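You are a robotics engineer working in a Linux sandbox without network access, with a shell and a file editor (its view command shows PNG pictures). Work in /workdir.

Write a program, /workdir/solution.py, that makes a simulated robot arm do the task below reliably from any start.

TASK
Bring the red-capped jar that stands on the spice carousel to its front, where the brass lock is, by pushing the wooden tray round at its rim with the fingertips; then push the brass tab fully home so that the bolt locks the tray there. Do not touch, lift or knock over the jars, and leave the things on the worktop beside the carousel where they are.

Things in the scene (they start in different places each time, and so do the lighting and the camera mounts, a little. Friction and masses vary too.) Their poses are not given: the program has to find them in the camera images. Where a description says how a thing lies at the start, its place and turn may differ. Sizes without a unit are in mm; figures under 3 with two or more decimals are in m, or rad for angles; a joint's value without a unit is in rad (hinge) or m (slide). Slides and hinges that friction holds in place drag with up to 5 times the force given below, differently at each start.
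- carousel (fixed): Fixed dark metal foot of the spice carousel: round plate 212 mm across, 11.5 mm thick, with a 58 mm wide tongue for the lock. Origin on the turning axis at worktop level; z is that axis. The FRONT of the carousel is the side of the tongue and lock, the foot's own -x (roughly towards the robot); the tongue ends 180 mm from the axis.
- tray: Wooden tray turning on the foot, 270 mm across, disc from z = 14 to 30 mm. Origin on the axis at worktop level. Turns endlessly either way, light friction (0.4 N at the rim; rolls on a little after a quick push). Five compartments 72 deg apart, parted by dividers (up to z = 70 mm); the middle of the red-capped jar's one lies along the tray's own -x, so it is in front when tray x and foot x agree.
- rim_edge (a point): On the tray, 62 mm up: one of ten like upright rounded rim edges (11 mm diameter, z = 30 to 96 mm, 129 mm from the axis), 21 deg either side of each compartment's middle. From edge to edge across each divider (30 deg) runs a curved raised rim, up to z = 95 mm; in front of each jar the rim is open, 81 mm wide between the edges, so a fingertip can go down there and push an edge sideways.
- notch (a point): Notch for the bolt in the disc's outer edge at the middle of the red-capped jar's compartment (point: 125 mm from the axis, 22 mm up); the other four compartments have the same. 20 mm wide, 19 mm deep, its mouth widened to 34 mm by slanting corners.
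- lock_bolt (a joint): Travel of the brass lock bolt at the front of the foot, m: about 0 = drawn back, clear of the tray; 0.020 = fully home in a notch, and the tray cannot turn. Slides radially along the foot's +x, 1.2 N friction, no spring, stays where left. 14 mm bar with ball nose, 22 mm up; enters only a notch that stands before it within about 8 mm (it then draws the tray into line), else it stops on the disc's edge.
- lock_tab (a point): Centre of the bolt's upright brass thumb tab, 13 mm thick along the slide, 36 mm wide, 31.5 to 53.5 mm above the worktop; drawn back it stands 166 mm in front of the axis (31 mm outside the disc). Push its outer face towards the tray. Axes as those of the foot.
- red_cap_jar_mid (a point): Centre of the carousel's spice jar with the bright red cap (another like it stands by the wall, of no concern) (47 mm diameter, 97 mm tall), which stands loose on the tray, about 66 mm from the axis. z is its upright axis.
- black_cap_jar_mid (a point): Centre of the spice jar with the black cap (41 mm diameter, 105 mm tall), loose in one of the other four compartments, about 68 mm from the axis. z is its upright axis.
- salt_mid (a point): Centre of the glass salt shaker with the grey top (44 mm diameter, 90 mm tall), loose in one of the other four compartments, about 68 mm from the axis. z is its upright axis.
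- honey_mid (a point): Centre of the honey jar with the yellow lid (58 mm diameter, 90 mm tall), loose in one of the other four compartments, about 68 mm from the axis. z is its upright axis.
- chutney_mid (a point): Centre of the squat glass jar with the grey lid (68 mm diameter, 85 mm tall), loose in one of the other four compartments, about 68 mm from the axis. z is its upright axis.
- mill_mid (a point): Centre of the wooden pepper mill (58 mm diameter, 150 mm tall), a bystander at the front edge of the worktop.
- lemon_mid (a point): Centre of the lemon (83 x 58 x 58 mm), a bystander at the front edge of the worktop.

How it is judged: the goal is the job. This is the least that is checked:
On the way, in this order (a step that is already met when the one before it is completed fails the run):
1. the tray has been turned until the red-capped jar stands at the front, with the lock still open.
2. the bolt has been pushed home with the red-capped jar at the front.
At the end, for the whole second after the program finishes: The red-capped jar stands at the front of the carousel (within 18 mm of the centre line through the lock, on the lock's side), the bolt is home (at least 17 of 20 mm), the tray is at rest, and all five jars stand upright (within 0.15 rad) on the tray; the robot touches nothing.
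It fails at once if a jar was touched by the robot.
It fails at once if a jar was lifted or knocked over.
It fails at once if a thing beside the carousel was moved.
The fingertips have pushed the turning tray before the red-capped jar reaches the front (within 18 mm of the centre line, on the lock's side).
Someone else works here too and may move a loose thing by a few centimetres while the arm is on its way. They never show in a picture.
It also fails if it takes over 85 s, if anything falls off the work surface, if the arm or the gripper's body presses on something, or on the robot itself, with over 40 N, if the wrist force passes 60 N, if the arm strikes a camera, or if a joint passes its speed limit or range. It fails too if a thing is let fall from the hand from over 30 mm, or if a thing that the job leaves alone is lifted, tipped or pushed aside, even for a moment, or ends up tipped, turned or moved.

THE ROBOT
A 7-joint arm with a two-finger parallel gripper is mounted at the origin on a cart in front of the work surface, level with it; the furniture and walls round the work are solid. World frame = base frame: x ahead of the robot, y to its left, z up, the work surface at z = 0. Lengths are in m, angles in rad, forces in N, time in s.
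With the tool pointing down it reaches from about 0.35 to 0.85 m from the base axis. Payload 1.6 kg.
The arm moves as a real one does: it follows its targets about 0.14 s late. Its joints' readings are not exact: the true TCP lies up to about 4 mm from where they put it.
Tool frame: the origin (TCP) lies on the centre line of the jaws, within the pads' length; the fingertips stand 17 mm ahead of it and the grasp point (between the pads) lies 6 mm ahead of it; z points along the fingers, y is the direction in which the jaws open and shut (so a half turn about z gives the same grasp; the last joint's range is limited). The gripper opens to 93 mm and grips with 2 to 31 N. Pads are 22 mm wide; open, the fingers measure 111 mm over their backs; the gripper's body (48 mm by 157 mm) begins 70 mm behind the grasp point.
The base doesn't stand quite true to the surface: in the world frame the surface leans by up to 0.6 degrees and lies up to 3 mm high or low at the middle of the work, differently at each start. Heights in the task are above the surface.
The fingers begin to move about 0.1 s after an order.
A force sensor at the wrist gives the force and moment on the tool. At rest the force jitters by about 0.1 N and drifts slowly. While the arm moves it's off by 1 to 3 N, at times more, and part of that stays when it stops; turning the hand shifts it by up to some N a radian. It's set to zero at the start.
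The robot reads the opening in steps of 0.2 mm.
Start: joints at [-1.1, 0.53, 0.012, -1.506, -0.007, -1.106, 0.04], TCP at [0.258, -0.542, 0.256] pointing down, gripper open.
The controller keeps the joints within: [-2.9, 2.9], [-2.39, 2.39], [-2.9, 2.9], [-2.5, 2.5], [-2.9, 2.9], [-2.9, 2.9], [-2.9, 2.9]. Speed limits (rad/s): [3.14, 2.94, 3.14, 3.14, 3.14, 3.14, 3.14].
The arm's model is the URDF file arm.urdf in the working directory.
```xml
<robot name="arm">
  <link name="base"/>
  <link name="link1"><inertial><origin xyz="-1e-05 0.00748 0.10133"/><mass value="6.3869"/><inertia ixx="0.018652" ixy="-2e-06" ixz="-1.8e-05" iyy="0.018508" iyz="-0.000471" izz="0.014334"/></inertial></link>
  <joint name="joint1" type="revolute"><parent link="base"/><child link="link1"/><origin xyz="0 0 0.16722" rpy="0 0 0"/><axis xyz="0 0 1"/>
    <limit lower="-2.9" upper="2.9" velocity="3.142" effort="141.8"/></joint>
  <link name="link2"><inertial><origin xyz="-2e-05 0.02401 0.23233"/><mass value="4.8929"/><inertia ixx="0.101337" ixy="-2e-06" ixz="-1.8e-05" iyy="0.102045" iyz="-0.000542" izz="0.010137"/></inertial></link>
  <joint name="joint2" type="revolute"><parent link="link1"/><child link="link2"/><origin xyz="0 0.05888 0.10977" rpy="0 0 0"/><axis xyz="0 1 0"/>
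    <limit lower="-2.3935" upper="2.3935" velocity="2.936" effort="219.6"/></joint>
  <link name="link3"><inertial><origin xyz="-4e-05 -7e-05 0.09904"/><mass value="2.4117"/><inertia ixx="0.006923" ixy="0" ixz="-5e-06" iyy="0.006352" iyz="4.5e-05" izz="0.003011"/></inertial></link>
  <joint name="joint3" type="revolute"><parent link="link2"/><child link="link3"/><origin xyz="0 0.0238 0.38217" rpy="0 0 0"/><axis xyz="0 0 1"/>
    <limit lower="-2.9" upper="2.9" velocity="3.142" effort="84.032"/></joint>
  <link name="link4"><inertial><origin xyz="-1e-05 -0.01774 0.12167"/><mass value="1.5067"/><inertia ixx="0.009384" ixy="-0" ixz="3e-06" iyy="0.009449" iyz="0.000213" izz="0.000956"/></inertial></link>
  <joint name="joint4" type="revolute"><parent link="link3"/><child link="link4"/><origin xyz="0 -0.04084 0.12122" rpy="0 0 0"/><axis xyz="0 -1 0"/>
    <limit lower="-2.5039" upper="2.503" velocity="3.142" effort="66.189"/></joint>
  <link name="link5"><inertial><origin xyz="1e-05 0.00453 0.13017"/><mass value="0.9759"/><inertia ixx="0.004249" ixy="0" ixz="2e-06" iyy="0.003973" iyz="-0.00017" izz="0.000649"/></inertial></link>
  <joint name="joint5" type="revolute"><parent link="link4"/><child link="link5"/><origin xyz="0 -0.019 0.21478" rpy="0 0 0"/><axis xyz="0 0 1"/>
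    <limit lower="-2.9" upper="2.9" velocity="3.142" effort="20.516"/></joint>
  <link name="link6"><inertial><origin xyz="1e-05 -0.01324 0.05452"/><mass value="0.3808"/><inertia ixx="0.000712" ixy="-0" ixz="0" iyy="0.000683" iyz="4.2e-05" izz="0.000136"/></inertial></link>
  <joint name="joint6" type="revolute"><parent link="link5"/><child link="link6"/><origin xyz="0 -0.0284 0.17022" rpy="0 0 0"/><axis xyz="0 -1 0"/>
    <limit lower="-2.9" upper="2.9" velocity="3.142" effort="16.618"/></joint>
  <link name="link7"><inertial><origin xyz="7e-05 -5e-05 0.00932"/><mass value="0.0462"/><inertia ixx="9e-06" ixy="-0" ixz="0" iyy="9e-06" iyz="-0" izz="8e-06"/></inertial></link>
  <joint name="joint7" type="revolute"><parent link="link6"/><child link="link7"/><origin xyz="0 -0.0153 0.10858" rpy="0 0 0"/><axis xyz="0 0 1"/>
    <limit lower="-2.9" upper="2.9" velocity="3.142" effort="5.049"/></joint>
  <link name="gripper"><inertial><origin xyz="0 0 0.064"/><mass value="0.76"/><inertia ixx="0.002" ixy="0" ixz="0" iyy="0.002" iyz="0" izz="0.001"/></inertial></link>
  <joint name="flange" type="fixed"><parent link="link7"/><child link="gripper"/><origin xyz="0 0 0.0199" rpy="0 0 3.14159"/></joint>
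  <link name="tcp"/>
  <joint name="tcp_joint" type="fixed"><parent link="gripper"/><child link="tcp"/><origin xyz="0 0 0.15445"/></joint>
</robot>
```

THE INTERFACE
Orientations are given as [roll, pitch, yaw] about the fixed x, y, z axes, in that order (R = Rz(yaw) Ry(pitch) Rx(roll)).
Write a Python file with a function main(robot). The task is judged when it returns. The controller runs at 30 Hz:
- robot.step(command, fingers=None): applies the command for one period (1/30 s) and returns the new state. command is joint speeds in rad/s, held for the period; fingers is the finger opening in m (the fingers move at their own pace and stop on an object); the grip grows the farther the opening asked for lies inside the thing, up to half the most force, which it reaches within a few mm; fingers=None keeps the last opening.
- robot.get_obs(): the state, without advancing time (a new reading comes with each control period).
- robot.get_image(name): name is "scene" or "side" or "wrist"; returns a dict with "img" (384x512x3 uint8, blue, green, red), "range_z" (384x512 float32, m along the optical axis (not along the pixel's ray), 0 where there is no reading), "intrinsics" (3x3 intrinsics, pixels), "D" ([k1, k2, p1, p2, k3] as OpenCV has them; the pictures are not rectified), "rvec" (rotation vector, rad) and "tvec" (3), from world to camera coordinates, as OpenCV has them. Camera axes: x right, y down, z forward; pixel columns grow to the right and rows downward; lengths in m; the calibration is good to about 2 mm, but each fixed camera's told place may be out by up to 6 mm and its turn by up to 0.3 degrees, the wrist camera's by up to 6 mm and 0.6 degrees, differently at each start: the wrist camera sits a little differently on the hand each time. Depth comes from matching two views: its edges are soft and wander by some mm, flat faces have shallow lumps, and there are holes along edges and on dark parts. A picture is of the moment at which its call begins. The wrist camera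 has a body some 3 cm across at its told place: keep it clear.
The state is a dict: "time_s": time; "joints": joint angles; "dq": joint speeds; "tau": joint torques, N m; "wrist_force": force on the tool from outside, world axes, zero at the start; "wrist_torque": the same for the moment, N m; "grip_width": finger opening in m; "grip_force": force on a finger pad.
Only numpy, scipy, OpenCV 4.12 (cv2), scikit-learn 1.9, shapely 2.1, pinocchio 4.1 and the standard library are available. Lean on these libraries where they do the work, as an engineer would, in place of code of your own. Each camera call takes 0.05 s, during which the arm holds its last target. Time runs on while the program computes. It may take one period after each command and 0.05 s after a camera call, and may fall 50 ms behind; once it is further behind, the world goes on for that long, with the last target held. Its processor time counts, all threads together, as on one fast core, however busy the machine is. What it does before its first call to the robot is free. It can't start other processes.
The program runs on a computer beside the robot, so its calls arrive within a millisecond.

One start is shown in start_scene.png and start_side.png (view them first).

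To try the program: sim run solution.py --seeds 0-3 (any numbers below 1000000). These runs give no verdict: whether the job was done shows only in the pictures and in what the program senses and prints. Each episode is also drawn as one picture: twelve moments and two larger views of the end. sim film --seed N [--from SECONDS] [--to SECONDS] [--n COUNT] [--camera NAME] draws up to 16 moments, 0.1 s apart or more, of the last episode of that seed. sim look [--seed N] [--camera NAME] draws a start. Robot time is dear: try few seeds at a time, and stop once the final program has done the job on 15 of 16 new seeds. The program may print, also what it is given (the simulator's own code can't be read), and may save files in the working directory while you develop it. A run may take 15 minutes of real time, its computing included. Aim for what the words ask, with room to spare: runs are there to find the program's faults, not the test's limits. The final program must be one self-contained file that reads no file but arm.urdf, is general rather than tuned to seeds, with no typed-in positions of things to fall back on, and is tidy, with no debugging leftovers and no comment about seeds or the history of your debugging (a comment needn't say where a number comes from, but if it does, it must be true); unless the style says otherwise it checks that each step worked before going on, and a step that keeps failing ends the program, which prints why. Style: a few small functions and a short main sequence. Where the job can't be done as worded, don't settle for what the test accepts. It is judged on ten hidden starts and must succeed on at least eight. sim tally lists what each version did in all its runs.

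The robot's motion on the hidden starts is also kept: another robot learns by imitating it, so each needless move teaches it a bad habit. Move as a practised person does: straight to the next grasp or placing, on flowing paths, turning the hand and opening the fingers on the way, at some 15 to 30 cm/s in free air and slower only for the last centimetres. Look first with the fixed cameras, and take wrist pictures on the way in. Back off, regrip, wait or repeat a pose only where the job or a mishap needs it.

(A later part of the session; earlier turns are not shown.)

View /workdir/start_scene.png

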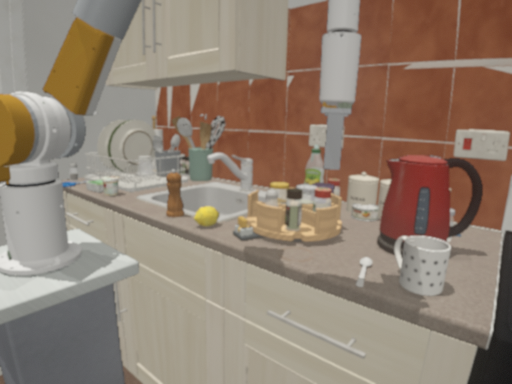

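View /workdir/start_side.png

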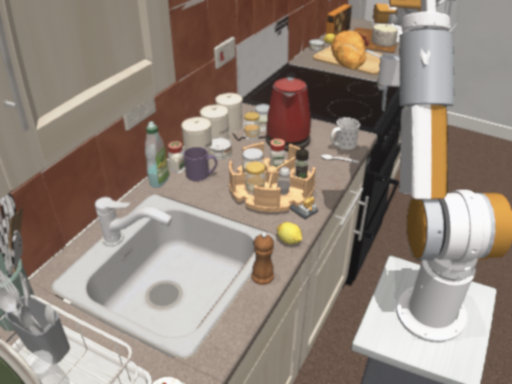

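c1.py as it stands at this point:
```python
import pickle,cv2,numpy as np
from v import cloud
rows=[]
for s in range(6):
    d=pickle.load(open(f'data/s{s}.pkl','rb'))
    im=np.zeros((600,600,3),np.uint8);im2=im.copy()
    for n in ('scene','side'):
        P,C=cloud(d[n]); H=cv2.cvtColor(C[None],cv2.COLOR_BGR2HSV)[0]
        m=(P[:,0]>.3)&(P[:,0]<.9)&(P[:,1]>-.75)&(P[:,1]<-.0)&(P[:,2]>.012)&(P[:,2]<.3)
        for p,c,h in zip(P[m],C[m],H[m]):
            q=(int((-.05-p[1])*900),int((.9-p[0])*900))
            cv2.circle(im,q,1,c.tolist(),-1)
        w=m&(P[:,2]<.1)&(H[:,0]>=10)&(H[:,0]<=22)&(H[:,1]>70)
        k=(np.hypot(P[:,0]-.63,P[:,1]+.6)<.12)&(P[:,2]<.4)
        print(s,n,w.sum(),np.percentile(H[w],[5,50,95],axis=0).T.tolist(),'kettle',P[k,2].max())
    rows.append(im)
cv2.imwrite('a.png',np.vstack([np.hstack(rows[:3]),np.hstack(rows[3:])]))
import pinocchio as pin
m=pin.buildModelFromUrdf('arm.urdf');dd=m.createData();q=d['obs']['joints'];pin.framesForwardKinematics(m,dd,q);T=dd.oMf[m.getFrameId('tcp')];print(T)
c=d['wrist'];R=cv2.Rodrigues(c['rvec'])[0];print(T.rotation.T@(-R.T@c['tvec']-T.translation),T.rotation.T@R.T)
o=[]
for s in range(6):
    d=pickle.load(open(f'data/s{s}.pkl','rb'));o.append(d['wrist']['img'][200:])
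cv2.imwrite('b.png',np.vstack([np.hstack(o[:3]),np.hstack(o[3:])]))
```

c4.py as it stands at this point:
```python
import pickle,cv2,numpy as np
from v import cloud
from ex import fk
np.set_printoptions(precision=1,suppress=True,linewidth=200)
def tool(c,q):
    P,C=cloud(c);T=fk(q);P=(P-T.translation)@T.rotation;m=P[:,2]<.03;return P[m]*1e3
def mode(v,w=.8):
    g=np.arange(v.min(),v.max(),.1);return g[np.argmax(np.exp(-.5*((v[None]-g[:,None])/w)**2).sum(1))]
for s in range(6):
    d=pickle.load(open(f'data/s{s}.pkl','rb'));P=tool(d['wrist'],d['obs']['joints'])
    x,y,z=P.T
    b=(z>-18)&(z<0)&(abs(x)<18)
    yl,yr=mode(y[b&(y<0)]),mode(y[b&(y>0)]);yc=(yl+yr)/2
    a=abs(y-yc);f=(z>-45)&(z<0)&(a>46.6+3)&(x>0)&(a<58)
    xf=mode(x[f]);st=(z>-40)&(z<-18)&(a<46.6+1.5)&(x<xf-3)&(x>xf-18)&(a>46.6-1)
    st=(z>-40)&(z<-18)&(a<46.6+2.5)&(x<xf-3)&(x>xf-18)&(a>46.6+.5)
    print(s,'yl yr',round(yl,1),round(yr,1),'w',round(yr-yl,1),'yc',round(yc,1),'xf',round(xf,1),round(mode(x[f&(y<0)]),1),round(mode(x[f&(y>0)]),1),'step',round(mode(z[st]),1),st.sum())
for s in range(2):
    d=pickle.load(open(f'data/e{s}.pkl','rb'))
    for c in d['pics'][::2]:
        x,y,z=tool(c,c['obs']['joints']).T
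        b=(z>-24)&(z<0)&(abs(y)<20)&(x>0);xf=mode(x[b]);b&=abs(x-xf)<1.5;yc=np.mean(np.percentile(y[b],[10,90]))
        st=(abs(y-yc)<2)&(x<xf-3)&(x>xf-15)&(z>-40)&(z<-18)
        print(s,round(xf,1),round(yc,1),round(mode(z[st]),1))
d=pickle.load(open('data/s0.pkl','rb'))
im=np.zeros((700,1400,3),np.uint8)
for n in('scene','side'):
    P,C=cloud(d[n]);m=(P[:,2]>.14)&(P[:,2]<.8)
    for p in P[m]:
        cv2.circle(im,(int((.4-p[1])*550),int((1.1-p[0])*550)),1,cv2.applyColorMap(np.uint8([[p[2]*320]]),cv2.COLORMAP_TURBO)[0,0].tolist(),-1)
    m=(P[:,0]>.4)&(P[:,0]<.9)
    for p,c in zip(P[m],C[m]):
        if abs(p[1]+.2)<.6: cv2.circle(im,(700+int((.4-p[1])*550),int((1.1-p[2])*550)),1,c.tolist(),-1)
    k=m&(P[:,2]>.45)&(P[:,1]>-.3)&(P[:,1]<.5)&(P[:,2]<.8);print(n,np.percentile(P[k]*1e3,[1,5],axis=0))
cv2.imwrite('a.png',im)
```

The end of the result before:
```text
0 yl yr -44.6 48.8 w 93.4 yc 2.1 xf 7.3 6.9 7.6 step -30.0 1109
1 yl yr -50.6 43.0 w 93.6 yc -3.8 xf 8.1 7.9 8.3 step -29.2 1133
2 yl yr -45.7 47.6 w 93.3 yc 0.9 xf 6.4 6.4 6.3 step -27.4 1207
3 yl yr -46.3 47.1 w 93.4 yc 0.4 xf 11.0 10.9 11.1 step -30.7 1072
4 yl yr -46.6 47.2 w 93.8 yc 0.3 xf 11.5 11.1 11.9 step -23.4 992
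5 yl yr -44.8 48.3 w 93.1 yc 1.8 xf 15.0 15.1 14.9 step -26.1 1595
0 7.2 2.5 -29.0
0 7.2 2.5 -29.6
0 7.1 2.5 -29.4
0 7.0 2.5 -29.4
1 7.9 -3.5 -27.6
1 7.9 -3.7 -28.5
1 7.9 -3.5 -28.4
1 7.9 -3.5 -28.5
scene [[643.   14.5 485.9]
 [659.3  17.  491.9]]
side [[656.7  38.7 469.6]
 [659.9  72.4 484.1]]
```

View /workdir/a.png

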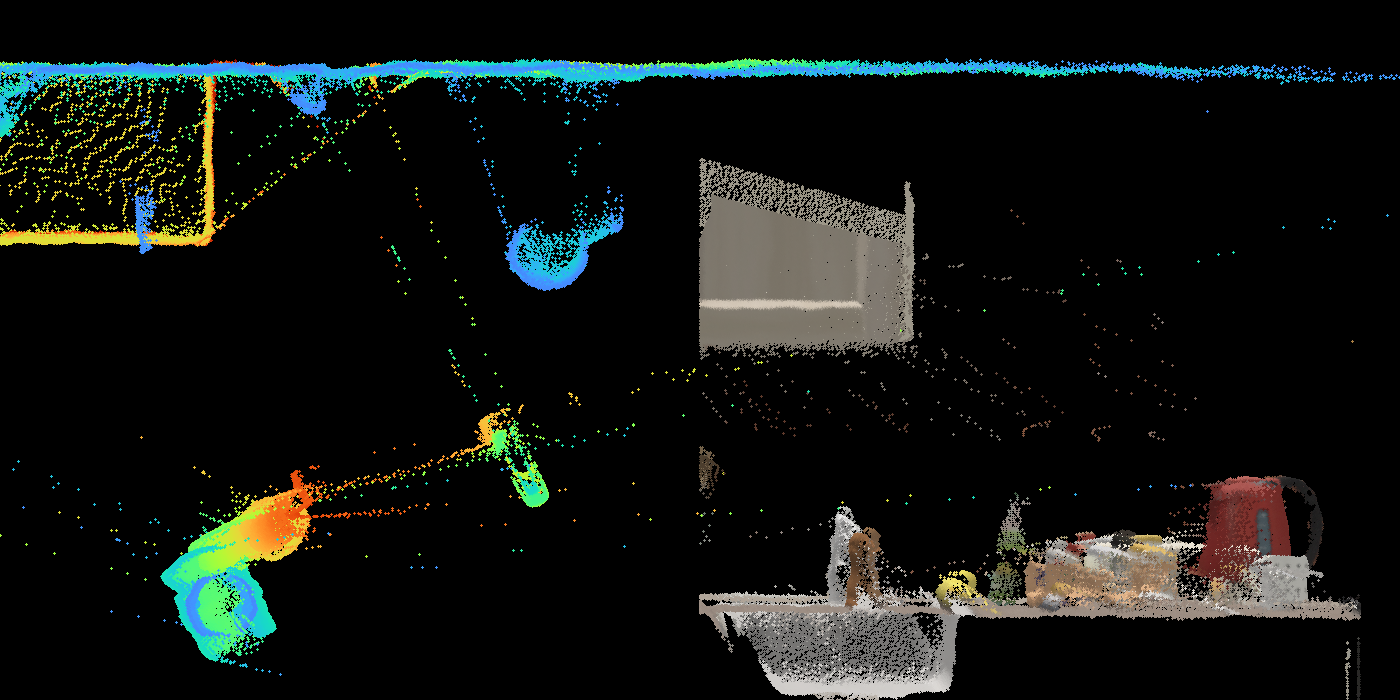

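```bash
cd /workdir; cat > solution.py <<'E'
"""Turn the spice carousel until the red-capped jar is at the front, then lock it.

The shut fingers go down into an opening of the rim, push one rim edge round in a single
arc, swing out to the brass tab and push it home. The hand points down throughout, with the
wrist camera on the side of the carousel's axis.

A pose is (x, y, z, yaw) of the fingertips. A polar point is (bearing, radius, height) about
the carousel's axis, the height counted from the worktop.
"""
from dataclasses import dataclass, replace

import cv2
import numpy as np
import pinocchio as pin
from scipy.interpolate import BSpline
from scipy.optimize import least_squares
from scipy.spatial import cKDTree

DT = 1 / 30
DEG = np.pi / 180

# Carousel
SECTOR = 72 * DEG
DISC_RADIUS, DISC_TOP = 0.135, 0.030
RIM_RADIUS, RIM_TOP, RIM_HALF_THICKNESS = 0.129, 0.095, 0.0035
EDGE_BEARING, EDGE_RADIUS = 21 * DEG, 0.0055
TAB_OPEN, TAB_HALF_THICKNESS, TAB_TOP, BOLT_TRAVEL = 0.166, 0.0065, 0.0535, 0.020

# Hand
TIP_AHEAD = 0.017
FINGER_HALF_WIDTH, FINGER_HALF_THICKNESS = 0.011, 0.0085
PAD_REAR = -0.028  # tool z of the step at the pads' rear end
BODY_HALF_WIDTH, BODY_HALF_LENGTH, BODY_ABOVE_TIP = 0.024, 0.0785, 0.081
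JOINT_RANGE = np.array([2.9, 2.39, 2.9, 2.5, 2.9, 2.9, 2.9])

# Motion
CONTACT = EDGE_BEARING - np.arcsin((EDGE_RADIUS + FINGER_HALF_THICKNESS) / RIM_RADIUS)
ENTRY = 4 * DEG  # like CONTACT, a bearing of the fingers from the middle of an opening
LOOK_HEIGHT, PUSH_HEIGHT, TAB_HEIGHT = 0.17, 0.066, 0.041
TAB_CONTACT = TAB_OPEN + TAB_HALF_THICKNESS + FINGER_HALF_WIDTH
FREE_SPEED, TURN_SPEED, TOUCH_SPEED, BOLT_SPEED = 0.28, 0.16, 0.04, 0.022
FREE_ACCEL, TURN_ACCEL = 0.7, 0.2  # the tray would roll on after harder braking
YAW_LEVER = 0.15  # metres of path that a radian of yaw counts for
BUMP_FORCE, SEAT_FORCE = 15.0, 12.0
ALIGNED = 1.5 * DEG
TRIES = 3


class Failure(Exception):
    """A step did not work; the message says why."""


def wrap(angle, period=2 * np.pi):
    return (angle + period / 2) % period - period / 2


@dataclass
class Carousel:
    axis: np.ndarray  # x, y and the worktop's height
    red: float  # bearing of the middle of the red-capped jar's compartment
    front: float  # bearing of the lock

    def polar(self, points):
        x, y, z = (points - self.axis).T
        return np.arctan2(y, x), np.hypot(x, y), z

    def poses(self, polar):
        bearing, radius, height = np.atleast_2d(polar).T
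        offset = np.c_[radius * np.cos(bearing), radius * np.sin(bearing), height]
        return np.c_[self.axis + offset, bearing - np.pi]

    def bearing_of(self, pose):
        """Bearing of a pose, on the same winding as its yaw."""
        return pose[3] + np.pi + wrap(self.polar(pose[:3])[0] - pose[3] - np.pi)

    def turn_left(self):
        return wrap(self.front - self.red)


# ---------------------------------------------------------------- motion

class Arm:
    """Follows fingertip paths and keeps track of the commanded state."""

    def __init__(self, robot):
        self.model = pin.buildModelFromUrdf("arm.urdf")
        self.data = self.model.createData()
        self.frame = self.model.getFrameId("tcp")
        self.robot = robot
        self.obs = robot.get_obs()
        self.q = np.array(self.obs["joints"])
        tcp = self.tcp(self.q)
        self.pose = np.r_[tcp.act(np.array([0, 0, TIP_AHEAD])),
                          np.arctan2(tcp.rotation[1, 0], tcp.rotation[0, 0])]
        self.velocity = np.zeros(4)

    def tcp(self, q):
        pin.framesForwardKinematics(self.model, self.data, q)
        return self.data.oMf[self.frame].copy()

    def tip(self):
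        return self.tcp(self.obs["joints"]).act(np.array([0, 0, TIP_AHEAD]))

    def solve(self, pose, q):
        """Joints for a pose close to q; the upper arm's roll stays as it is."""
        q, moving = q.copy(), [0, 1, 3, 4, 5, 6]
        rotation = pin.rpy.rpyToMatrix(np.pi, 0, pose[3])
        for _ in range(3):
            tcp = self.tcp(q)
            error = np.r_[pose[:3] + [0, 0, TIP_AHEAD] - tcp.translation,
                          pin.log3(rotation @ tcp.rotation.T)]
            jacobian = pin.computeFrameJacobian(self.model, self.data, q, self.frame,
                                                pin.LOCAL_WORLD_ALIGNED)
            q[moving] += np.linalg.solve(jacobian[:, moving], error)
        return q

    def reaches(self, path):
        q = self.q
        for pose in path:
            q = self.solve(pose, q)
            if np.any(np.abs(q) > JOINT_RANGE - 0.15) or q[3] > -0.5:
                return False
        return True

    def step(self, pose):
        q = self.solve(pose, self.q)
        if np.any(np.abs(q) > JOINT_RANGE) or np.abs(q - self.q).max() > 2.8 * DT:
            raise Failure("the path is beyond the joints' range or speed")
        self.obs = self.robot.step((q - self.q) / DT, fingers=0.0)
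        self.q, self.velocity, self.pose = q, (pose - self.pose) / DT, pose

    def follow(self, path, speed=FREE_SPEED, accel=FREE_ACCEL, until=None):
        """Runs along the path to its end, or leaves off at speed once until() is true."""
        for pose in timed(path, speed, accel, length(self.velocity)):
            self.step(pose)
            if np.linalg.norm(self.obs["wrist_force"]) > BUMP_FORCE + SEAT_FORCE:
                raise Failure("the hand ran into something")
            if until and until():
                return

    def settle(self, periods=6):
        for _ in range(periods):
            self.step(self.pose)


def length(delta):
    return np.linalg.norm(delta * [1, 1, 1, YAW_LEVER], axis=-1)


def curve(control, count=120):
    """Smooth curve from the first control point to the last that rounds off the others."""
    control = np.array(control, float)
    degree = min(2, len(control) - 1)
    knots = np.r_[[0] * degree, np.linspace(0, 1, len(control) - degree + 1), [1] * degree]
    return BSpline(knots, control, degree)(np.linspace(0, 1, count))


def timed(path, speed, accel, start_speed):
    """One pose per control period, within the speed and acceleration given per path point."""
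    steps = np.diff(path, axis=0)
    ds = np.maximum(length(steps), 1e-9)
    bend = length(np.diff(steps / ds[:, None], axis=0)) / ((ds[1:] + ds[:-1]) / 2)
    v = np.minimum(speed, np.r_[np.inf, np.sqrt(FREE_ACCEL / (bend + 1e-9)), 0])
    gain = 2 * np.broadcast_to(accel, v.shape)[1:] * ds
    for i in reversed(range(len(ds))):
        v[i] = min(v[i], np.sqrt(v[i + 1] ** 2 + gain[i]))
    v[0] = start_speed
    for i in range(len(ds)):
        v[i + 1] = min(v[i + 1], np.sqrt(v[i] ** 2 + gain[i]))
    t = np.r_[0, np.cumsum(2 * ds / (v[1:] + v[:-1]))]
    ticks = np.arange(DT, t[-1] + DT, DT)
    return np.column_stack([np.interp(ticks, t, column) for column in path.T])


# ---------------------------------------------------------------- perception

def cloud(picture, stride):
    """World points of a picture and their HSV colours."""
    depth = picture["range_z"][::stride, ::stride]
    rows, columns = np.nonzero(depth)
    pixels = np.c_[columns, rows][:, None] * float(stride)
    rays = cv2.undistortPoints(pixels, picture["intrinsics"], picture["D"])[:, 0]
    points = np.c_[rays, np.ones(len(rays))] * depth[rows, columns, None]
    hsv = cv2.cvtColor(picture["img"], cv2.COLOR_BGR2HSV)[rows * stride, columns * stride]
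    return (points - np.ravel(picture["tvec"])) @ cv2.Rodrigues(picture["rvec"])[0], hsv


def is_wood(hsv):
    """Wood or brass."""
    return (hsv[:, 0] >= 10) & (hsv[:, 0] <= 25) & (hsv[:, 1] > 70)


def is_red(hsv):
    return ((hsv[:, 0] <= 6) | (hsv[:, 0] >= 172)) & (hsv[:, 1] > 110) & (hsv[:, 2] > 60)


def densest(values, width, what):
    """Centre of the densest cluster of values."""
    if len(values) < 10:
        raise Failure(f"cannot see {what}")
    grid = np.arange(values.min(), values.max() + width, width / 8)
    return grid[np.exp(-0.5 * ((values - grid[:, None]) / width) ** 2).sum(1).argmax()]


def wrist_camera_offset(arm):
    """How far, in tool axes, the wrist camera misplaces the open fingers."""
    points, _ = cloud(arm.robot.get_image("wrist"), 2)
    tcp, half_open = arm.tcp(arm.obs["joints"]), arm.obs["grip_width"] / 2
    x, y, z = ((points - tcp.translation) @ tcp.rotation).T
    pads = (z > -0.018) & (z < 0) & (np.abs(x) < 0.018)
    middle = np.mean([densest(y[pads & side], 0.0008, "a finger pad") for side in (y < 0, y > 0)])
    behind_pad = np.abs(y - middle) - half_open
    flank = (z > -0.045) & (z < 0) & (x > 0) & (behind_pad > 0.003) & (behind_pad < 0.012)
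    side = densest(x[flank], 0.0008, "the fingers' flanks")
    step = ((np.abs(z - PAD_REAR) < 0.011) & (np.abs(behind_pad - 0.0015) < 0.001)
            & (np.abs(side - x - FINGER_HALF_WIDTH) < 0.008))
    rear = densest(z[step], 0.0008, "the pads' rear ends")
    return np.array([side - FINGER_HALF_WIDTH, middle, rear - PAD_REAR])


def tray_distance(points, x, y, red):
    """Signed distance to the disc, rim and rim edges, for heights above the worktop."""
    dx, dy, z = points[:, 0] - x, points[:, 1] - y, points[:, 2]
    radius, bearing = np.hypot(dx, dy), np.abs(wrap(np.arctan2(dy, dx) - red, SECTOR))
    along, across = radius * np.cos(bearing), radius * np.sin(bearing)

    def upright(outline, top):
        beyond = np.hypot(np.maximum(outline, 0), np.maximum(z - top, 0))
        return beyond + np.minimum(np.maximum(outline, z - top), 0)

    notch = np.minimum(along - 0.116, np.maximum(0.010 - across, (along - 0.117 - across) * 0.7))
    disc = upright(np.maximum(radius - DISC_RADIUS, notch), DISC_TOP)
    edge = np.hypot(along - RIM_RADIUS * np.cos(EDGE_BEARING),
                    across - RIM_RADIUS * np.sin(EDGE_BEARING)) - EDGE_RADIUS
    wall = np.where(bearing > EDGE_BEARING, np.abs(radius - RIM_RADIUS) - RIM_HALF_THICKNESS, edge)
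    return np.minimum(disc, upright(np.minimum(wall, edge), RIM_TOP))


def fit_tray(carousel, points, hsv, axis_doubt, noise):
    """Fits the axis and the tray's turn, the latter within half a compartment."""
    _, radius, height = carousel.polar(points)
    worktop = points[(radius > 0.14) & (radius < 0.22) & (np.abs(height) < 0.012), 2]
    wood = points[(radius > 0.100) & (radius < 0.148) & (height > 0.018) & (height < 0.11)
                  & is_wood(hsv)]
    if len(wood) < 150 or len(worktop) < 50:
        raise Failure("cannot see the tray")
    level = np.median(worktop)
    wood = wood[::len(wood) // 1000 + 1] - [0, 0, level]

    def residuals(p, scale):
        distance = tray_distance(wood, *p) / scale
        return np.r_[distance / np.sqrt(1 + distance ** 2), (p[:2] - carousel.axis[:2]) / axis_doubt]

    starts = [np.r_[carousel.axis[:2], carousel.red + turn] for turn in np.arange(-36, 36, 3) * DEG]
    best = min(starts, key=lambda p: np.sum(residuals(p, 0.006) ** 2))
    for scale in (2.5 * noise, noise):
        best = least_squares(residuals, best, args=(scale,), x_scale=[1, 1, 8],
                             ftol=1e-4, max_nfev=12).x
    if np.median(np.abs(tray_distance(wood, *best))) > 2 * noise:
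        raise Failure("what the camera sees does not fit the tray")
    return replace(carousel, axis=np.r_[best[:2], level], red=best[2])


def find_tab(carousel, points, hsv, window):
    """Bearing and radius of the brass tab, or None if it is not in view."""
    bearing, radius, height = carousel.polar(points)
    bearing = wrap(bearing - carousel.front)
    brass = (is_wood(hsv) & (hsv[:, 1] > 110) & (np.abs(bearing) < window) & (radius > 0.139)
             & (radius < 0.185) & (height > 0.035) & (height < 0.062))
    if brass.sum() < 10:
        return None
    brass &= np.abs(bearing - densest(bearing[brass], 5 * DEG, "the tab")) < 11 * DEG
    left, right = np.percentile(bearing[brass], [5, 95])
    top = brass & (height >= np.median(height[brass]))
    return carousel.front + (left + right) / 2, np.median(radius[top]), right - left


def red_cap_bearing(carousel, points, hsv):
    bearing, radius, height = carousel.polar(points)
    cap = is_red(hsv) & (radius > 0.03) & (radius < 0.10) & (height > 0.095) & (height < 0.14)
    turns = bearing[cap] % (2 * np.pi)
    return densest(np.r_[turns, turns + 2 * np.pi], 15 * DEG, "the red cap")


def fixed_view(robot):
    clouds = [cloud(robot.get_image(name), 1) for name in ("scene", "side")]
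    points, hsv = (np.vstack(part) for part in zip(*clouds))
    near = (np.hypot(*points[:, :2].T) < 1.1) & (points[:, 2] > -0.02) & (points[:, 2] < 0.6)
    return points[near], hsv[near]


def survey(points, hsv):
    """Finds the carousel in the fixed cameras' view, as a ring of wood on the worktop."""
    cell, extent = 0.005, 1.1
    wood = points[is_wood(hsv) & (points[:, 2] > 0.015) & (points[:, 2] < RIM_TOP)]
    bins = np.arange(-extent, extent + cell, cell)
    occupied = np.minimum(np.histogram2d(wood[:, 0], wood[:, 1], (bins, bins))[0], 3)
    radius = np.hypot(*np.mgrid[-35:36, -35:36]) * cell
    ring = 1.0 * (np.abs(radius - RIM_RADIUS) < 0.008) - 0.5 * (np.abs(radius - 0.16) < 0.015)
    votes = cv2.filter2D(occupied, -1, ring)
    centre = bins[list(np.unravel_index(votes.argmax(), votes.shape))] + cell / 2
    carousel = Carousel(np.r_[centre, 0], 0, np.arctan2(-centre[1], -centre[0]) % (2 * np.pi))
    carousel.red = red_cap_bearing(carousel, points, hsv)
    carousel = fit_tray(carousel, points, hsv, axis_doubt=0.01, noise=0.004)
    tab = find_tab(carousel, points, hsv, 90 * DEG)
    if tab is None:
        raise Failure("cannot see the lock")
    return replace(carousel, front=tab[0])
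E
cat > t1.py <<'E'
import pickle,time,numpy as np,cv2,solution as S
from solution import *
np.set_printoptions(precision=4,suppress=True,linewidth=200)
class R:
    def __init__(s,d):s.d=d
    def get_image(s,n):return s.d[n]
    def get_obs(s):return s.d['obs']
def overlay(pic,c,off=np.zeros(3),tab=TAB_OPEN,k=2):
    im=cv2.resize(pic['img'],None,fx=k,fy=k,interpolation=cv2.INTER_CUBIC);pts=[]
    for j in range(5):
        m=c.red+j*SECTOR
        for s in(-1,1):
            p=c.poses([m+s*EDGE_BEARING,RIM_RADIUS,.096])[0,:3]
            pts+=[p+[.0055*np.cos(a),.0055*np.sin(a),0] for a in np.arange(0,6.28,.5)]
        pts+=list(c.poses([[m+a*DEG,.135,.03] for a in np.r_[-20:-7:1.5,8:20:1.5]])[:,:3])
        u=np.array([np.cos(m),np.sin(m),0]);v=np.array([-u[1],u[0],0])
        pts+=[c.axis+u*a+v*b*s+[0,0,.03] for s in(-1,1) for a,b in[(.116,0),(.116,.005),(.116,.01),(.12,.01),(.124,.01),(.127,.01),(.13,.013),(.134,.017)]]
    m=c.front;u=np.array([np.cos(m),np.sin(m),0]);v=np.array([-u[1],u[0],0])
    pts+=[c.axis+u*(tab+a)+v*b+[0,0,.0535] for a in(-.0065,.0065) for b in np.linspace(-.018,.018,9)]
    pts+=[c.axis+u*a+v*b+[0,0,.0115] for a in np.linspace(.15,.18,6) for b in (-.029,.029)]
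    uv=cv2.projectPoints(np.array(pts)+off,pic['rvec'],pic['tvec'],pic['intrinsics'],pic['D'])[0][:,0]
    for p in uv:
        if abs(p).max()<2000:cv2.circle(im,tuple(np.round((p+.5)*k-.5).astype(int).tolist()),1,(255,0,0),-1)
    return im
if __name__=='__main__':
  o=[]
  for s in range(6):
    d=pickle.load(open(f'data/s{s}.pkl','rb'));r=R(d);a=Arm(r);t=time.process_time()
    off=wrist_camera_offset(a);P,H=fixed_view(r);c=survey(P,H)
    print(s,off,c.axis,c.red/DEG%360,red_cap_bearing(c,P,H)/DEG%360,c.front/DEG,find_tab(c,P,H,.5),time.process_time()-t)
    if s<2:
        e=pickle.load(open(f'data/e{s}.pkl','rb'))
        for i,p in enumerate(e['pics'][2:]):
            t=time.process_time();P,H=cloud(p,3);w=a.tcp(p['obs']['joints']).rotation@off;P=P-w
            f=fit_tray(c,P,H,.005,.0015);tb=find_tab(f,P,H,.4)
            print('   ',f.axis,round(f.red/DEG%360,2),tb and (round(tb[0]/DEG,2),round(tb[1],4),round(tb[2]/DEG,1)),round(time.process_time()-t,3))
            if i in(2,4):o.append(overlay(p,replace(f,front=tb[0]),w)[150:,150:])
  cv2.imwrite('a.png',np.vstack([np.hstack(o[:2]),np.hstack(o[2:])]))
E
OMP_NUM_THREADS=1 python t1.py
```

View /workdir/a.png

```text
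0 [-0.0037  0.0021 -0.002 ] [ 0.5461 -0.3324  0.0005] 37.27942597277905 27.072468631325307 153.23756813636592 (np.float64(2.6745001017287366), np.float64(0.169389578770533), np.float64(0.13320682090477742)) 0.5809280210000001
    [ 0.5495 -0.329   0.004 ] 36.73 (np.float64(153.22), np.float64(0.1645), np.float64(11.4)) 0.052
    [ 0.5497 -0.3292  0.0034] 36.45 (np.float64(153.1), np.float64(0.1651), np.float64(11.1)) 0.046
    [ 0.5454 -0.3348  0.0032] 34.45 (np.float64(150.85), np.float64(0.1633), np.float64(11.0)) 0.047
    [ 0.5449 -0.3351  0.0033] 33.35 (np.float64(150.48), np.float64(0.1639), np.float64(11.2)) 0.052
    [ 0.5489 -0.3284  0.0032] 36.41 (np.float64(153.22), np.float64(0.1644), np.float64(11.0)) 0.039
1 [-0.0028 -0.0038 -0.0011] [ 0.5494 -0.2524  0.0008] 339.113495264314 341.5322494643626 185.35513749585215 (np.float64(3.235057434789417), np.float64(0.16689865782827368), np.float64(0.20411543273317273)) 0.5197215379999998
    [ 0.5491 -0.2501  0.0028] 338.45 (np.float64(185.04), np.float64(0.1584), np.float64(11.8)) 0.052
    [ 0.5496 -0.2511  0.0025] 335.67 (np.float64(184.24), np.float64(0.1598), np.float64(11.9)) 0.053
    [ 0.5546 -0.2551  0.0023] 336.01 (np.float64(182.38), np.float64(0.163), np.float64(11.2)) 0.05
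    [ 0.549  -0.2503  0.0023] 337.48 (np.float64(184.6), np.float64(0.1582), np.float64(11.1)) 0.052
    [ 0.5484 -0.2501  0.0024] 337.61 (np.float64(184.55), np.float64(0.158), np.float64(11.1)) 0.042
2 [-0.0046  0.0009  0.0007] [ 0.5561 -0.2523 -0.0026] 209.50778594185442 206.78170713145735 153.71618957573583 (np.float64(2.682853621716376), np.float64(0.16321632662862562), np.float64(0.24045900972642764)) 0.436942835
3 [ 0.      0.0004 -0.0028] [ 0.5858 -0.3068  0.0019] 256.1656104790951 238.14716429005975 172.00182602541778 (np.float64(3.001998183586012), np.float64(0.16611686528866831), np.float64(0.20610801713475857)) 0.34074070999999995
4 [0.0006 0.0003 0.0045] [ 0.561  -0.2991  0.0031] 242.53659937780026 233.00590144043 155.06460776440196 (np.float64(2.706387958802378), np.float64(0.16941216773325904), np.float64(0.17341273594549994)) 0.4011702299999995
5 [0.0039 0.0018 0.002 ] [ 0.5522 -0.3435 -0.0047] 211.96754450098481 200.15586465764224 159.8669415198327 (np.float64(2.7902044946143083), np.float64(0.16973021789701886), np.float64(0.16699562201919071)) 0.2946872020000004
```

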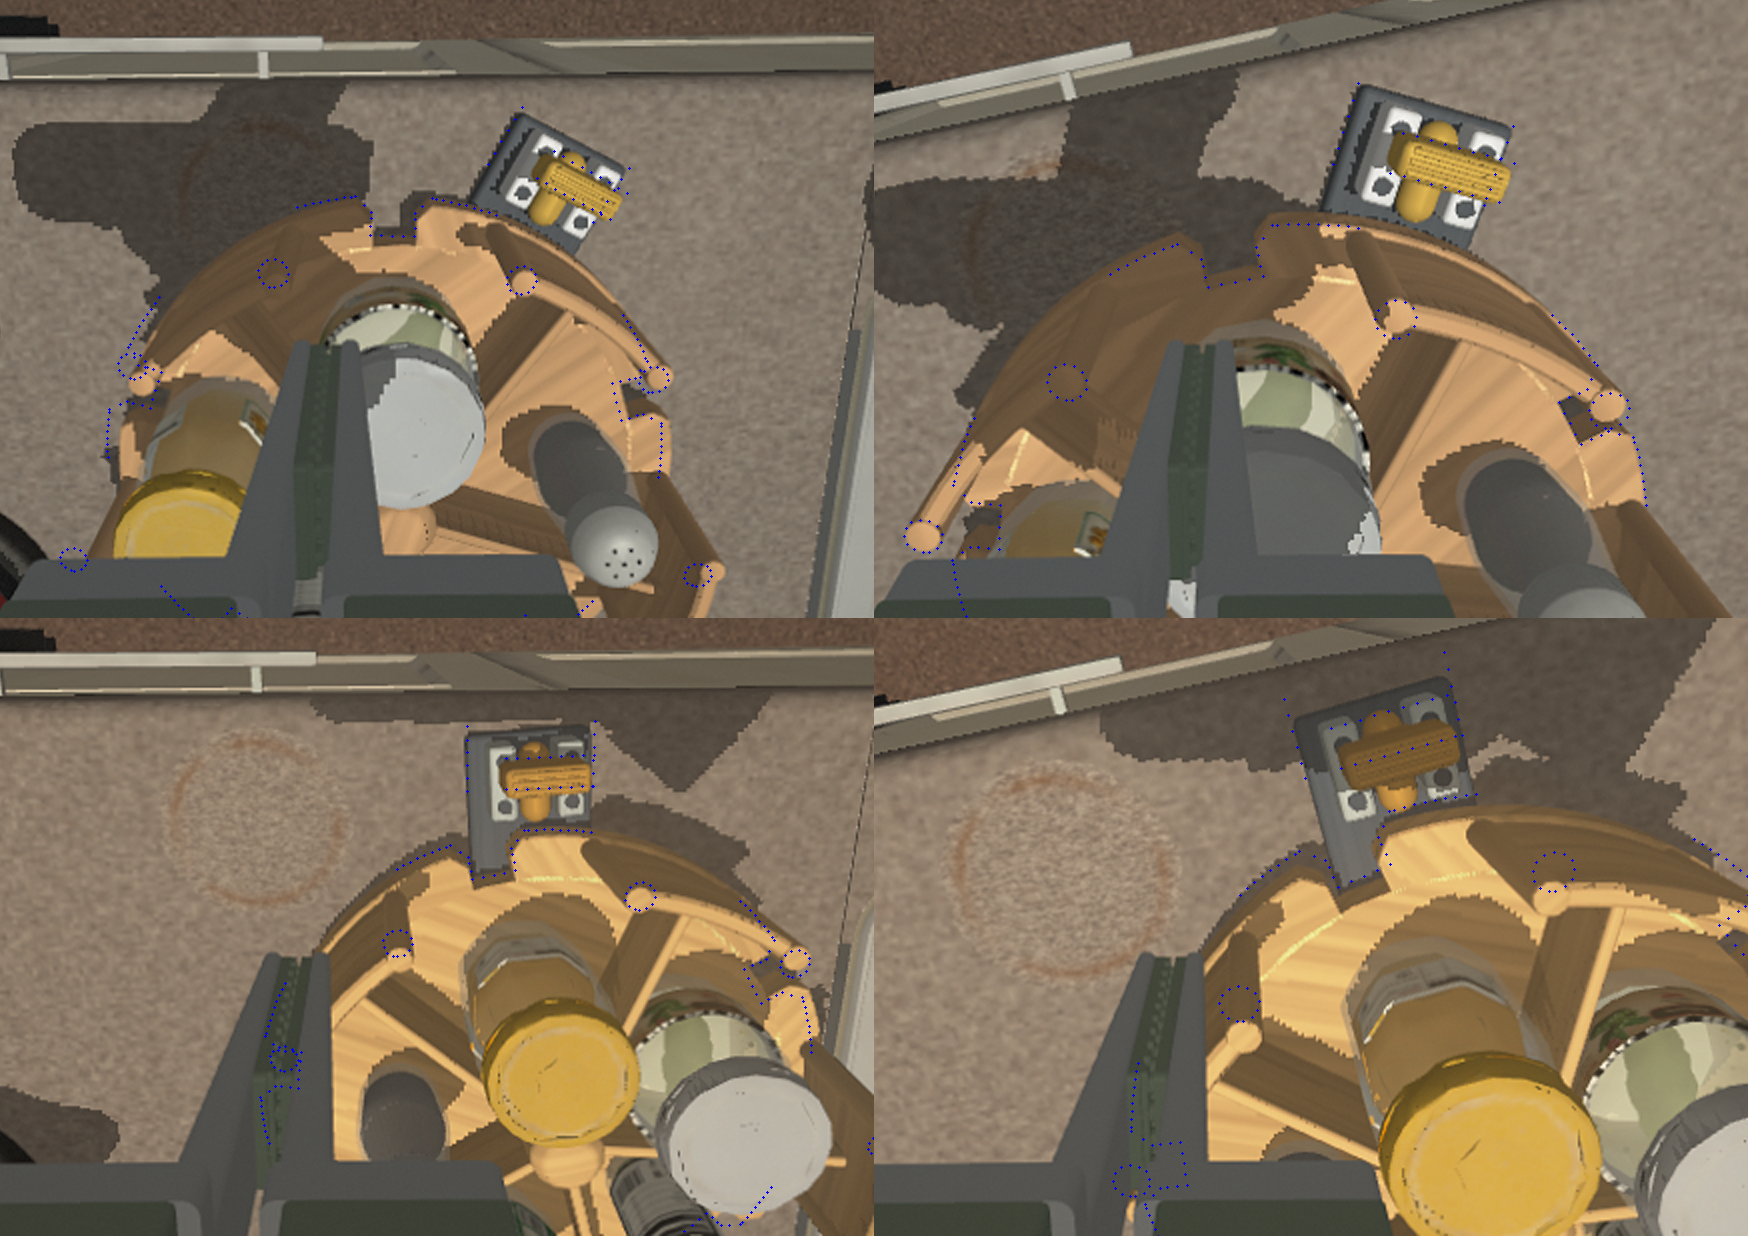

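```bash
cd /workdir; python - <<'E'
s=open('solution.py').read()
a=s.index('def tray_distance');s=s[:a]
s+='''def tray_distance(points, eye, x, y, red):
    """Distance of points to the disc, the rim edges and the rim's face that the eye sees."""
    dx, dy, z = points[:, 0] - x, points[:, 1] - y, points[:, 2]
    radius, bearing = np.hypot(dx, dy), np.abs(wrap(np.arctan2(dy, dx) - red, SECTOR))
    along, across = radius * np.cos(bearing), radius * np.sin(bearing)

    def upright(outline, top):
        beyond = np.hypot(np.maximum(outline, 0), np.maximum(z - top, 0))
        return beyond + np.minimum(np.maximum(outline, z - top), 0)

    notch = np.minimum(along - 0.116, np.maximum(0.010 - across, (along - 0.117 - across) * 0.7))
    disc = upright(np.maximum(radius - DISC_RADIUS, notch), DISC_TOP)
    edge = np.hypot(along - RIM_RADIUS * np.cos(EDGE_BEARING),
                    across - RIM_RADIUS * np.sin(EDGE_BEARING)) - EDGE_RADIUS
    facing = np.sign(dx * (eye[0] - points[:, 0]) + dy * (eye[1] - points[:, 1]))
    wall = facing * (radius - RIM_RADIUS) - RIM_HALF_THICKNESS
    rim = upright(np.where(bearing > EDGE_BEARING, np.minimum(wall, edge), edge), RIM_TOP)
    return np.where(np.abs(disc) < np.abs(rim), disc, rim)


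def fit_tray(carousel, view, axis_doubt):
    """Fits the axis and the tray's turn, the latter within half a compartment."""
    _, radius, height = carousel.polar(view.points)
    worktop = view.points[(radius > 0.14) & (radius < 0.22) & (np.abs(height) < 0.012), 2]
    wood = view.points[(radius > 0.100) & (radius < 0.148) & (height > 0.018) & (height < 0.11)
                       & is_wood(view.hsv)]
    if len(wood) < 150 or len(worktop) < 50:
        raise Failure("cannot see the tray")
    level = np.median(worktop)
    wood = wood[::len(wood) // 800 + 1] - [0, 0, level]

    def residuals(p, scale):
        distance = tray_distance(wood, view.eye, *p) / scale
        return np.r_[distance / np.sqrt(1 + distance ** 2), (p[:2] - carousel.axis[:2]) / axis_doubt]

    starts = [np.r_[carousel.axis[:2], carousel.red + turn] for turn in np.arange(-36, 36, 4) * DEG]
    best = min(starts, key=lambda p: np.sum(residuals(p, 0.008) ** 2))
    for scale in (0.006, 0.002):
        best = least_squares(residuals, best, args=(scale,), x_scale=[1, 1, 8],
                             ftol=1e-4, max_nfev=10).x
    if np.median(np.abs(tray_distance(wood, view.eye, *best))) > 0.003:
        raise Failure("what the wrist camera sees does not fit the tray")
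    return replace(carousel, axis=np.r_[best[:2], level], red=best[2])


def find_tab(carousel, view, window):
    """Bearing, radius and angular width of the brass tab, or None if it is not in view."""
    bearing, radius, height = carousel.polar(view.points)
    bearing = wrap(bearing - carousel.front)
    brass = (is_wood(view.hsv) & (view.hsv[:, 1] > 110) & (np.abs(bearing) < window)
             & (radius > 0.139) & (radius < 0.185) & (height > 0.035) & (height < 0.062))
    if brass.sum() < 10:
        return None
    brass &= np.abs(bearing - densest(bearing[brass], 5 * DEG, "the tab")) < 11 * DEG
    left, right = np.percentile(bearing[brass], [5, 95])
    top = brass & (height >= np.median(height[brass]))
    return carousel.front + (left + right) / 2, np.median(radius[top]), right - left


def red_cap_bearing(carousel, view):
    bearing, radius, height = carousel.polar(view.points)
    cap = is_red(view.hsv) & (radius > 0.03) & (radius < 0.10) & (height > 0.095) & (height < 0.14)
    turns = bearing[cap] % (2 * np.pi)
    return densest(np.r_[turns, turns + 2 * np.pi], 15 * DEG, "the red cap")


def fixed_view(robot):
    views = [cloud(robot.get_image(name), 1) for name in ("scene", "side")]
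    points, hsv = np.vstack([v.points for v in views]), np.vstack([v.hsv for v in views])
    near = (np.hypot(*points[:, :2].T) < 1.1) & (points[:, 2] > 0.01) & (points[:, 2] < 0.3)
    return View(points[near], hsv[near])


def survey(view):
    """Roughly finds the carousel in the fixed cameras' view, as a ring of wood on the worktop."""
    cell, extent = 0.004, 1.1
    wood = view.points[is_wood(view.hsv) & (view.points[:, 2] < RIM_TOP)]
    bins = np.arange(-extent, extent + cell, cell)
    occupied = np.minimum(np.histogram2d(wood[:, 0], wood[:, 1], (bins, bins))[0], 3)
    radius = np.hypot(*np.mgrid[-44:45, -44:45]) * cell
    ring = np.exp(-0.5 * ((radius - RIM_RADIUS) / 0.005) ** 2) - 0.5 * (abs(radius - 0.16) < 0.015)
    votes = cv2.filter2D(occupied, -1, ring)
    centre = bins[list(np.unravel_index(votes.argmax(), votes.shape))] + cell / 2
    carousel = Carousel(np.r_[centre, 0], 0, np.arctan2(-centre[1], -centre[0]) % (2 * np.pi))
    tab = find_tab(carousel, view, 90 * DEG)
    if tab is None:
        raise Failure("cannot see the lock")
    return replace(carousel, red=red_cap_bearing(carousel, view), front=tab[0])


def wrist_view(arm):
    view = cloud(arm.robot.get_image("wrist"), 3)
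    shift = arm.tcp(arm.obs["joints"]).rotation @ arm.camera_offset
    return View(view.points - shift, view.hsv, view.eye - shift)


def refine(carousel, view, axis_doubt=0.001):
    """Updates the tray from a wrist view, and the lock too if all of its tab shows."""
    carousel = fit_tray(carousel, view, axis_doubt)
    tab = find_tab(carousel, view, 20 * DEG)
    if tab and 10 * DEG < tab[2] < 13.5 * DEG:
        carousel.front = tab[0]
    return carousel


# ---------------------------------------------------------------- the job

@dataclass(frozen=True)
class Push:
    """A turn of the tray by one rim edge."""
    way: int  # +1 anticlockwise, -1 clockwise
    ahead: int  # how many compartments the opening used is ahead of the red-capped jar's

    def goal(self, carousel):
        """Bearing of the opening's middle once the red-capped jar is at the front."""
        return carousel.front + self.way * self.ahead * SECTOR

    def opening(self, carousel):
        """Bearing of the opening's middle now."""
        return self.goal(carousel) - self.way * (self.way * carousel.turn_left() % (2 * np.pi))

    def entry(self, carousel, height):
        return carousel.poses([self.opening(carousel) + self.way * ENTRY, RIM_RADIUS, height])[0]


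def arc(carousel, start, end):
    bearings = np.linspace(start, end, int(abs(end - start) / (0.5 * DEG)) + 4)
    return carousel.poses([(bearing, RIM_RADIUS, PUSH_HEIGHT) for bearing in bearings])


def way_in(arm, carousel, push):
    """From the hand's place over the jars and down to just above the rim."""
    over = push.entry(carousel, OVER_HEIGHT)
    rise = [np.r_[arm.pose[:2], over[2], arm.pose[3]]] if arm.pose[2] < LOOK_HEIGHT else []
    return curve([arm.pose, *rise, over, push.entry(carousel, RIM_TOP + 0.02)])


def choose_push(arm, carousel, view, blocked):
    """The shortest push that the arm reaches with its hand clear of the tall things around."""
    _, radius, height = carousel.polar(view.points)
    tall = cKDTree(view.points[(radius > 0.15) & (height > PUSH_HEIGHT + BODY_ABOVE_TIP - 0.02), :2])
    options = []
    for push in (Push(way, ahead) for way in (1, -1) for ahead in range(3)):
        start, goal = push.opening(carousel), push.goal(carousel)
        if push in blocked or push.way * (start - carousel.front) > 10 * DEG:
            continue
        sweep = arc(carousel, start, goal + push.way * CONTACT)[::8]
        sideways = np.c_[-np.sin(sweep[:, 3]), np.cos(sweep[:, 3])]
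        body = np.vstack([sweep[:, :2] + s * BODY_HALF_LENGTH * sideways for s in (-1, 0, 1)])
        clear = tall.query(body, k=[12])[0].min() > BODY_HALF_WIDTH + 0.03  # k skips stray points
        path = np.vstack([way_in(arm, carousel, push)[::8], sweep])
        if clear and arm.reaches(path):
            cost = length(np.diff(path, axis=0)).sum() + abs(goal - carousel.front) * TAB_OPEN
            options.append((cost, push))
    if not options:
        raise Failure("no opening of the rim can be pushed round safely")
    return min(options, key=lambda option: option[0])[1]


def opening_is_free(carousel, view, push):
    """Whether nothing stands where the fingers go down and move up to the rim edge."""
    bearing, radius, height = carousel.polar(view.points)
    along = push.way * wrap(bearing - push.opening(carousel))
    inside = ((along > ENTRY - 6 * DEG) & (along < CONTACT - 2 * DEG) & (height > PUSH_HEIGHT - 0.005)
              & (height < 0.14) & (np.abs(radius - RIM_RADIUS) < FINGER_HALF_WIDTH + 0.004))
    return inside.sum() < 15


def approach(arm, carousel, surroundings):
    """Heads for an opening of the rim and measures the tray on the way in."""
    blocked = set()
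    for _ in range(TRIES):
        push = choose_push(arm, carousel, surroundings, blocked)
        target = push.entry(carousel, LOOK_HEIGHT)
        arm.follow(way_in(arm, carousel, push),
                   until=lambda: arm.pose[2] < target[2] and arm.velocity[2] < 0
                   and length(arm.pose - target) < 0.1)
        view = wrist_view(arm)
        carousel = refine(carousel, view, axis_doubt=0.005)
        if opening_is_free(carousel, view, push):
            return carousel, push
        blocked.add(push)
        arm.stop()
    raise Failure("jars stand in the rim's openings")


def push_round(arm, carousel, path, touch, until=None):
    """Follows a path that meets the rim edge at the bearing touch and pushes it on."""
    near = np.abs(path[:, 3] + np.pi - touch)
    low = path[:, 2] - carousel.axis[2] < RIM_TOP + 0.02
    speed = np.where(low & (near < 1.5 * DEG), TOUCH_SPEED, np.where(low, TURN_SPEED, FREE_SPEED))
    pushing = np.arange(len(path)) >= np.where(low, near, np.inf).argmin()
    arm.follow(path, speed, np.where(pushing, TURN_ACCEL, FREE_ACCEL), until)


def turn_tray(arm, carousel, push):
    """Goes down into the opening and pushes its edge round, measuring the lock in passing."""
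    way, opening = push.way, push.opening(carousel)
    touch = opening + way * CONTACT
    sweep = arc(carousel, opening + way * (ENTRY + 6 * DEG), push.goal(carousel) + way * CONTACT)
    down = curve([*arm.lead_in(), push.entry(carousel, RIM_TOP + 0.04),
                  push.entry(carousel, RIM_TOP), push.entry(carousel, PUSH_HEIGHT), sweep[0]])
    look_at = way * max(way * carousel.front - 12 * DEG, way * touch)
    push_round(arm, carousel, np.vstack([down, sweep[1:]]), touch,
               until=lambda: arm.pose[2] < sweep[0, 2] + 0.001
               and way * (carousel.bearing_of(arm.pose) - look_at) > 0)

    turned = way * max(0, way * (opening + wrap(carousel.polar(arm.tip())[0] - opening) - touch))
    seen = refine(replace(carousel, red=carousel.red + turned), wrist_view(arm))
    here = carousel.bearing_of(arm.pose)
    end = push.goal(seen) + way * CONTACT
    if way * (end - here) > 0:
        rest = arc(seen, here, end)
        rest += np.linspace(1, 0, len(rest))[:, None] * (arm.pose - rest[0])
        arm.follow(rest, TURN_SPEED, TURN_ACCEL)
    return replace(seen, red=seen.front)


def line_up(arm, carousel, push):
    """Checks that the notch stands before the bolt; nudges the nearer way if it does not."""
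    for _ in range(TRIES + 1):
        arm.settle()
        carousel = refine(carousel, wrist_view(arm))
        error = carousel.turn_left()
        if abs(error) < ALIGNED:
            return carousel
        end = push.goal(carousel) + np.sign(error) * CONTACT
        here = carousel.bearing_of(arm.pose)
        touch = end - error
        push_round(arm, carousel, arc(carousel, here, end), touch)
    raise Failure("the notch does not line up with the bolt")


def go_to_tab(arm, carousel, push):
    """Leaves the opening outwards and comes down behind the tab."""
    here, front, behind = carousel.bearing_of(arm.pose), carousel.front, TAB_CONTACT + 0.011
    free = here - np.clip(here - push.goal(carousel), -5 * DEG, 5 * DEG)
    high = PUSH_HEIGHT + 0.012
    path = carousel.poses(curve([
        (here, RIM_RADIUS, PUSH_HEIGHT), (free, RIM_RADIUS + 0.002, PUSH_HEIGHT + 0.004),
        (free, 0.175, high), (front, behind + 0.002, high), (front, behind + 0.002, TAB_HEIGHT),
        (front, TAB_CONTACT + 0.004, TAB_HEIGHT), (front, TAB_CONTACT - 0.028, TAB_HEIGHT)], 240))
    return path + np.linspace(1, 0, len(path))[:, None] ** 4 * (arm.pose - path[0])


def push_bolt(arm, carousel, push):
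    """Pushes the tab until it stops, draws back, and says whether the bolt went home."""
    path = go_to_tab(arm, carousel, push)
    _, radius, height = carousel.polar(path[:, :3])
    sliding = (height < TAB_HEIGHT + 0.003) & (radius < TAB_CONTACT + 0.003)
    inwards = -np.array([np.cos(carousel.front), np.sin(carousel.front), 0])
    unloaded = []

    def stopped():
        force = -arm.obs["wrist_force"] @ inwards
        if carousel.polar(arm.tip())[1] > TAB_CONTACT + 0.003 or arm.tip()[2] > path[-1, 2] + 0.01:
            unloaded.append(force)
        return force - np.median(unloaded[-6:]) > SEAT_FORCE

    arm.follow(path, np.where(sliding, BOLT_SPEED, FREE_SPEED), until=stopped)
    seated, reached = stopped(), carousel.polar(arm.tip())[1]
    arm.velocity[:] = 0
    away = [(carousel.front, reached + 0.02, TAB_HEIGHT), (carousel.front, reached + 0.025, 0.085)]
    arm.follow(curve([arm.pose, *carousel.poses(away)]))
    arm.settle()
    tab = find_tab(carousel, wrist_view(arm), 20 * DEG)
    print("bolt", seated, TAB_CONTACT - reached, tab)
    return (seated and TAB_CONTACT - reached > 0.7 * BOLT_TRAVEL
            and tab is not None and TAB_OPEN - tab[1] > 0.7 * BOLT_TRAVEL)


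def main(robot):
    arm = Arm(robot)
    try:
        arm.camera_offset = wrist_camera_offset(arm)
        surroundings = fixed_view(robot)
        carousel, push = approach(arm, survey(surroundings), surroundings)
        carousel = turn_tray(arm, carousel, push)
        carousel = line_up(arm, carousel, push)
        if not push_bolt(arm, carousel, push):
            raise Failure("the bolt did not go home")
        print("The red-capped jar is at the front and the tray is locked.")
    except Failure as failure:
        print(f"Stopped: {failure}.")
'''
s=s.replace('''    return (points - np.ravel(picture["tvec"])) @ cv2.Rodrigues(picture["rvec"])[0], hsv
''','''    rotation, shift = cv2.Rodrigues(picture["rvec"])[0], np.ravel(picture["tvec"])
    return View((points - shift) @ rotation, hsv, -shift @ rotation)
''').replace('''def cloud(picture, stride):
    """World points of a picture and their HSV colours."""
''','''@dataclass
class View:
    points: np.ndarray  # in the world frame
    hsv: np.ndarray
    eye: np.ndarray = None  # the camera's place


def cloud(picture, stride):
''').replace('points, _ = cloud(arm.robot.get_image("wrist"), 2)','points = cloud(arm.robot.get_image("wrist"), 2).points')
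s=s.replace("LOOK_HEIGHT, PUSH_HEIGHT, TAB_HEIGHT = 0.17,","OVER_HEIGHT, LOOK_HEIGHT, PUSH_HEIGHT, TAB_HEIGHT = 0.23, 0.18,")
s=s.replace('''    def settle(''','''    def lead_in(self):
        """First control points of a curve that carries on from the present motion."""
        return [self.pose, self.pose + 0.07 * self.velocity]

    def stop(self):
        for share in np.linspace(1, 0, 8)[1:, None] * self.velocity:
            self.step(self.pose + share * DT)

    def settle(''')
s=s.replace("        self.velocity = np.zeros(4)\n","        self.velocity = np.zeros(4)\n        self.camera_offset = np.zeros(3)\n")
s=s.replace("BUMP_FORCE, SEAT_FORCE = 15.0, 12.0","BUMP_FORCE, SEAT_FORCE = 25.0, 13.0").replace("BUMP_FORCE + SEAT_FORCE","BUMP_FORCE")
s=s.replace('''            if np.linalg.norm(self.obs["wrist_force"]) > BUMP_FORCE:
                raise Failure("the hand ran into something")
            if until and until():
                return
''','''            if until and until():
                return
            if np.linalg.norm(self.obs["wrist_force"]) > BUMP_FORCE:
                raise Failure("the hand ran into something")
''')
open('solution.py','w').write(s)
t=open('t1.py').read();t=t[:t.index("if __name__")]+'''if __name__=='__main__':
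  o=[]
  for s in range(6):
    d=pickle.load(open(f'data/s{s}.pkl','rb'));r=R(d);a=Arm(r);t=time.process_time()
    off=wrist_camera_offset(a);V=fixed_view(r);c=survey(V);p=choose_push(a,c,V,set())
    print(s,off,c.axis,c.red/DEG%360,c.front/DEG,p,p.opening(c)/DEG,p.goal(c)/DEG,time.process_time()-t)
    if s<2:
        e=pickle.load(open(f'data/e{s}.pkl','rb'))
        for i,p in enumerate(e['pics'][2:]):
            t=time.process_time();V=cloud(p,3);w=a.tcp(p['obs']['joints']).rotation@off;V.points-=w
            f=fit_tray(c,V,.005);tb=find_tab(f,V,.4)
            print('   ',f.axis,round(f.red/DEG%360,2),tb and np.array([tb[0]/DEG,tb[1],tb[2]/DEG]),round(time.process_time()-t,3))
'''
open('t1.py','w').write(t)
E
OMP_NUM_THREADS=1 python t1.py
```

```text
0 [-0.0037  0.0021 -0.002 ] [ 0.546 -0.33   0.   ] 25.26406354049879 153.89316714146491 Push(way=1, ahead=0) 25.26406354049882 153.89316714146491 0.6396223350000001
    [ 0.5492 -0.3288  0.0039] 36.88 [153.2289   0.1642  11.4536] 0.057
    [ 0.5495 -0.3291  0.0033] 36.51 [153.0834   0.1649  11.1218] 0.045
    [ 0.5495 -0.3291  0.0032] 36.51 [153.2331   0.1641  10.9253] 0.047
    [ 0.5494 -0.3289  0.0032] 36.59 [153.1089   0.1647  11.0686] 0.05
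    [ 0.5488 -0.3284  0.0032] 36.4 [153.2163   0.1643  11.0029] 0.041
1 [-0.0028 -0.0038 -0.0011] [ 0.55  -0.254  0.   ] 342.16218993534136 184.74935209825782 Push(way=-1, ahead=1) 270.16218993534136 112.7493520982578 0.5101272080000001
    [ 0.5573 -0.2479  0.0028] 339.07 [185.539    0.1667  11.265 ] 0.056
    [ 0.5578 -0.2489  0.0025] 338.55 [184.7709   0.1681  11.3538] 0.054
    [ 0.5575 -0.2481  0.0023] 339.17 [184.6983   0.1667  11.031 ] 0.056
    [ 0.5571 -0.2484  0.0023] 339.06 [185.009    0.1664  10.5239] 0.043
    [ 0.5568 -0.2478  0.0024] 339.18 [185.0745   0.1666  10.5112] 0.055
2 [-0.0046  0.0009  0.0007] [ 0.558 -0.254  0.   ] 206.32998758587004 153.7282008997135 Push(way=-1, ahead=0) 206.32998758587004 153.7282008997135 0.40617295200000036
3 [ 0.      0.0004 -0.0028] [ 0.586 -0.31   0.   ] 238.2006103464278 171.29095173701563 Push(way=-1, ahead=0) 238.2006103464278 171.29095173701563 0.3812166819999998
4 [0.0006 0.0003 0.0045] [ 0.562 -0.298  0.   ] 231.63174421898114 155.545915791732 Push(way=-1, ahead=0) 231.63174421898114 155.545915791732 0.38846383200000023
5 [0.0039 0.0018 0.002 ] [ 0.554 -0.342  0.   ] 199.17522603529062 160.35057033302775 Push(way=-1, ahead=0) 199.17522603529065 160.35057033302775 0.33258123400000006
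```

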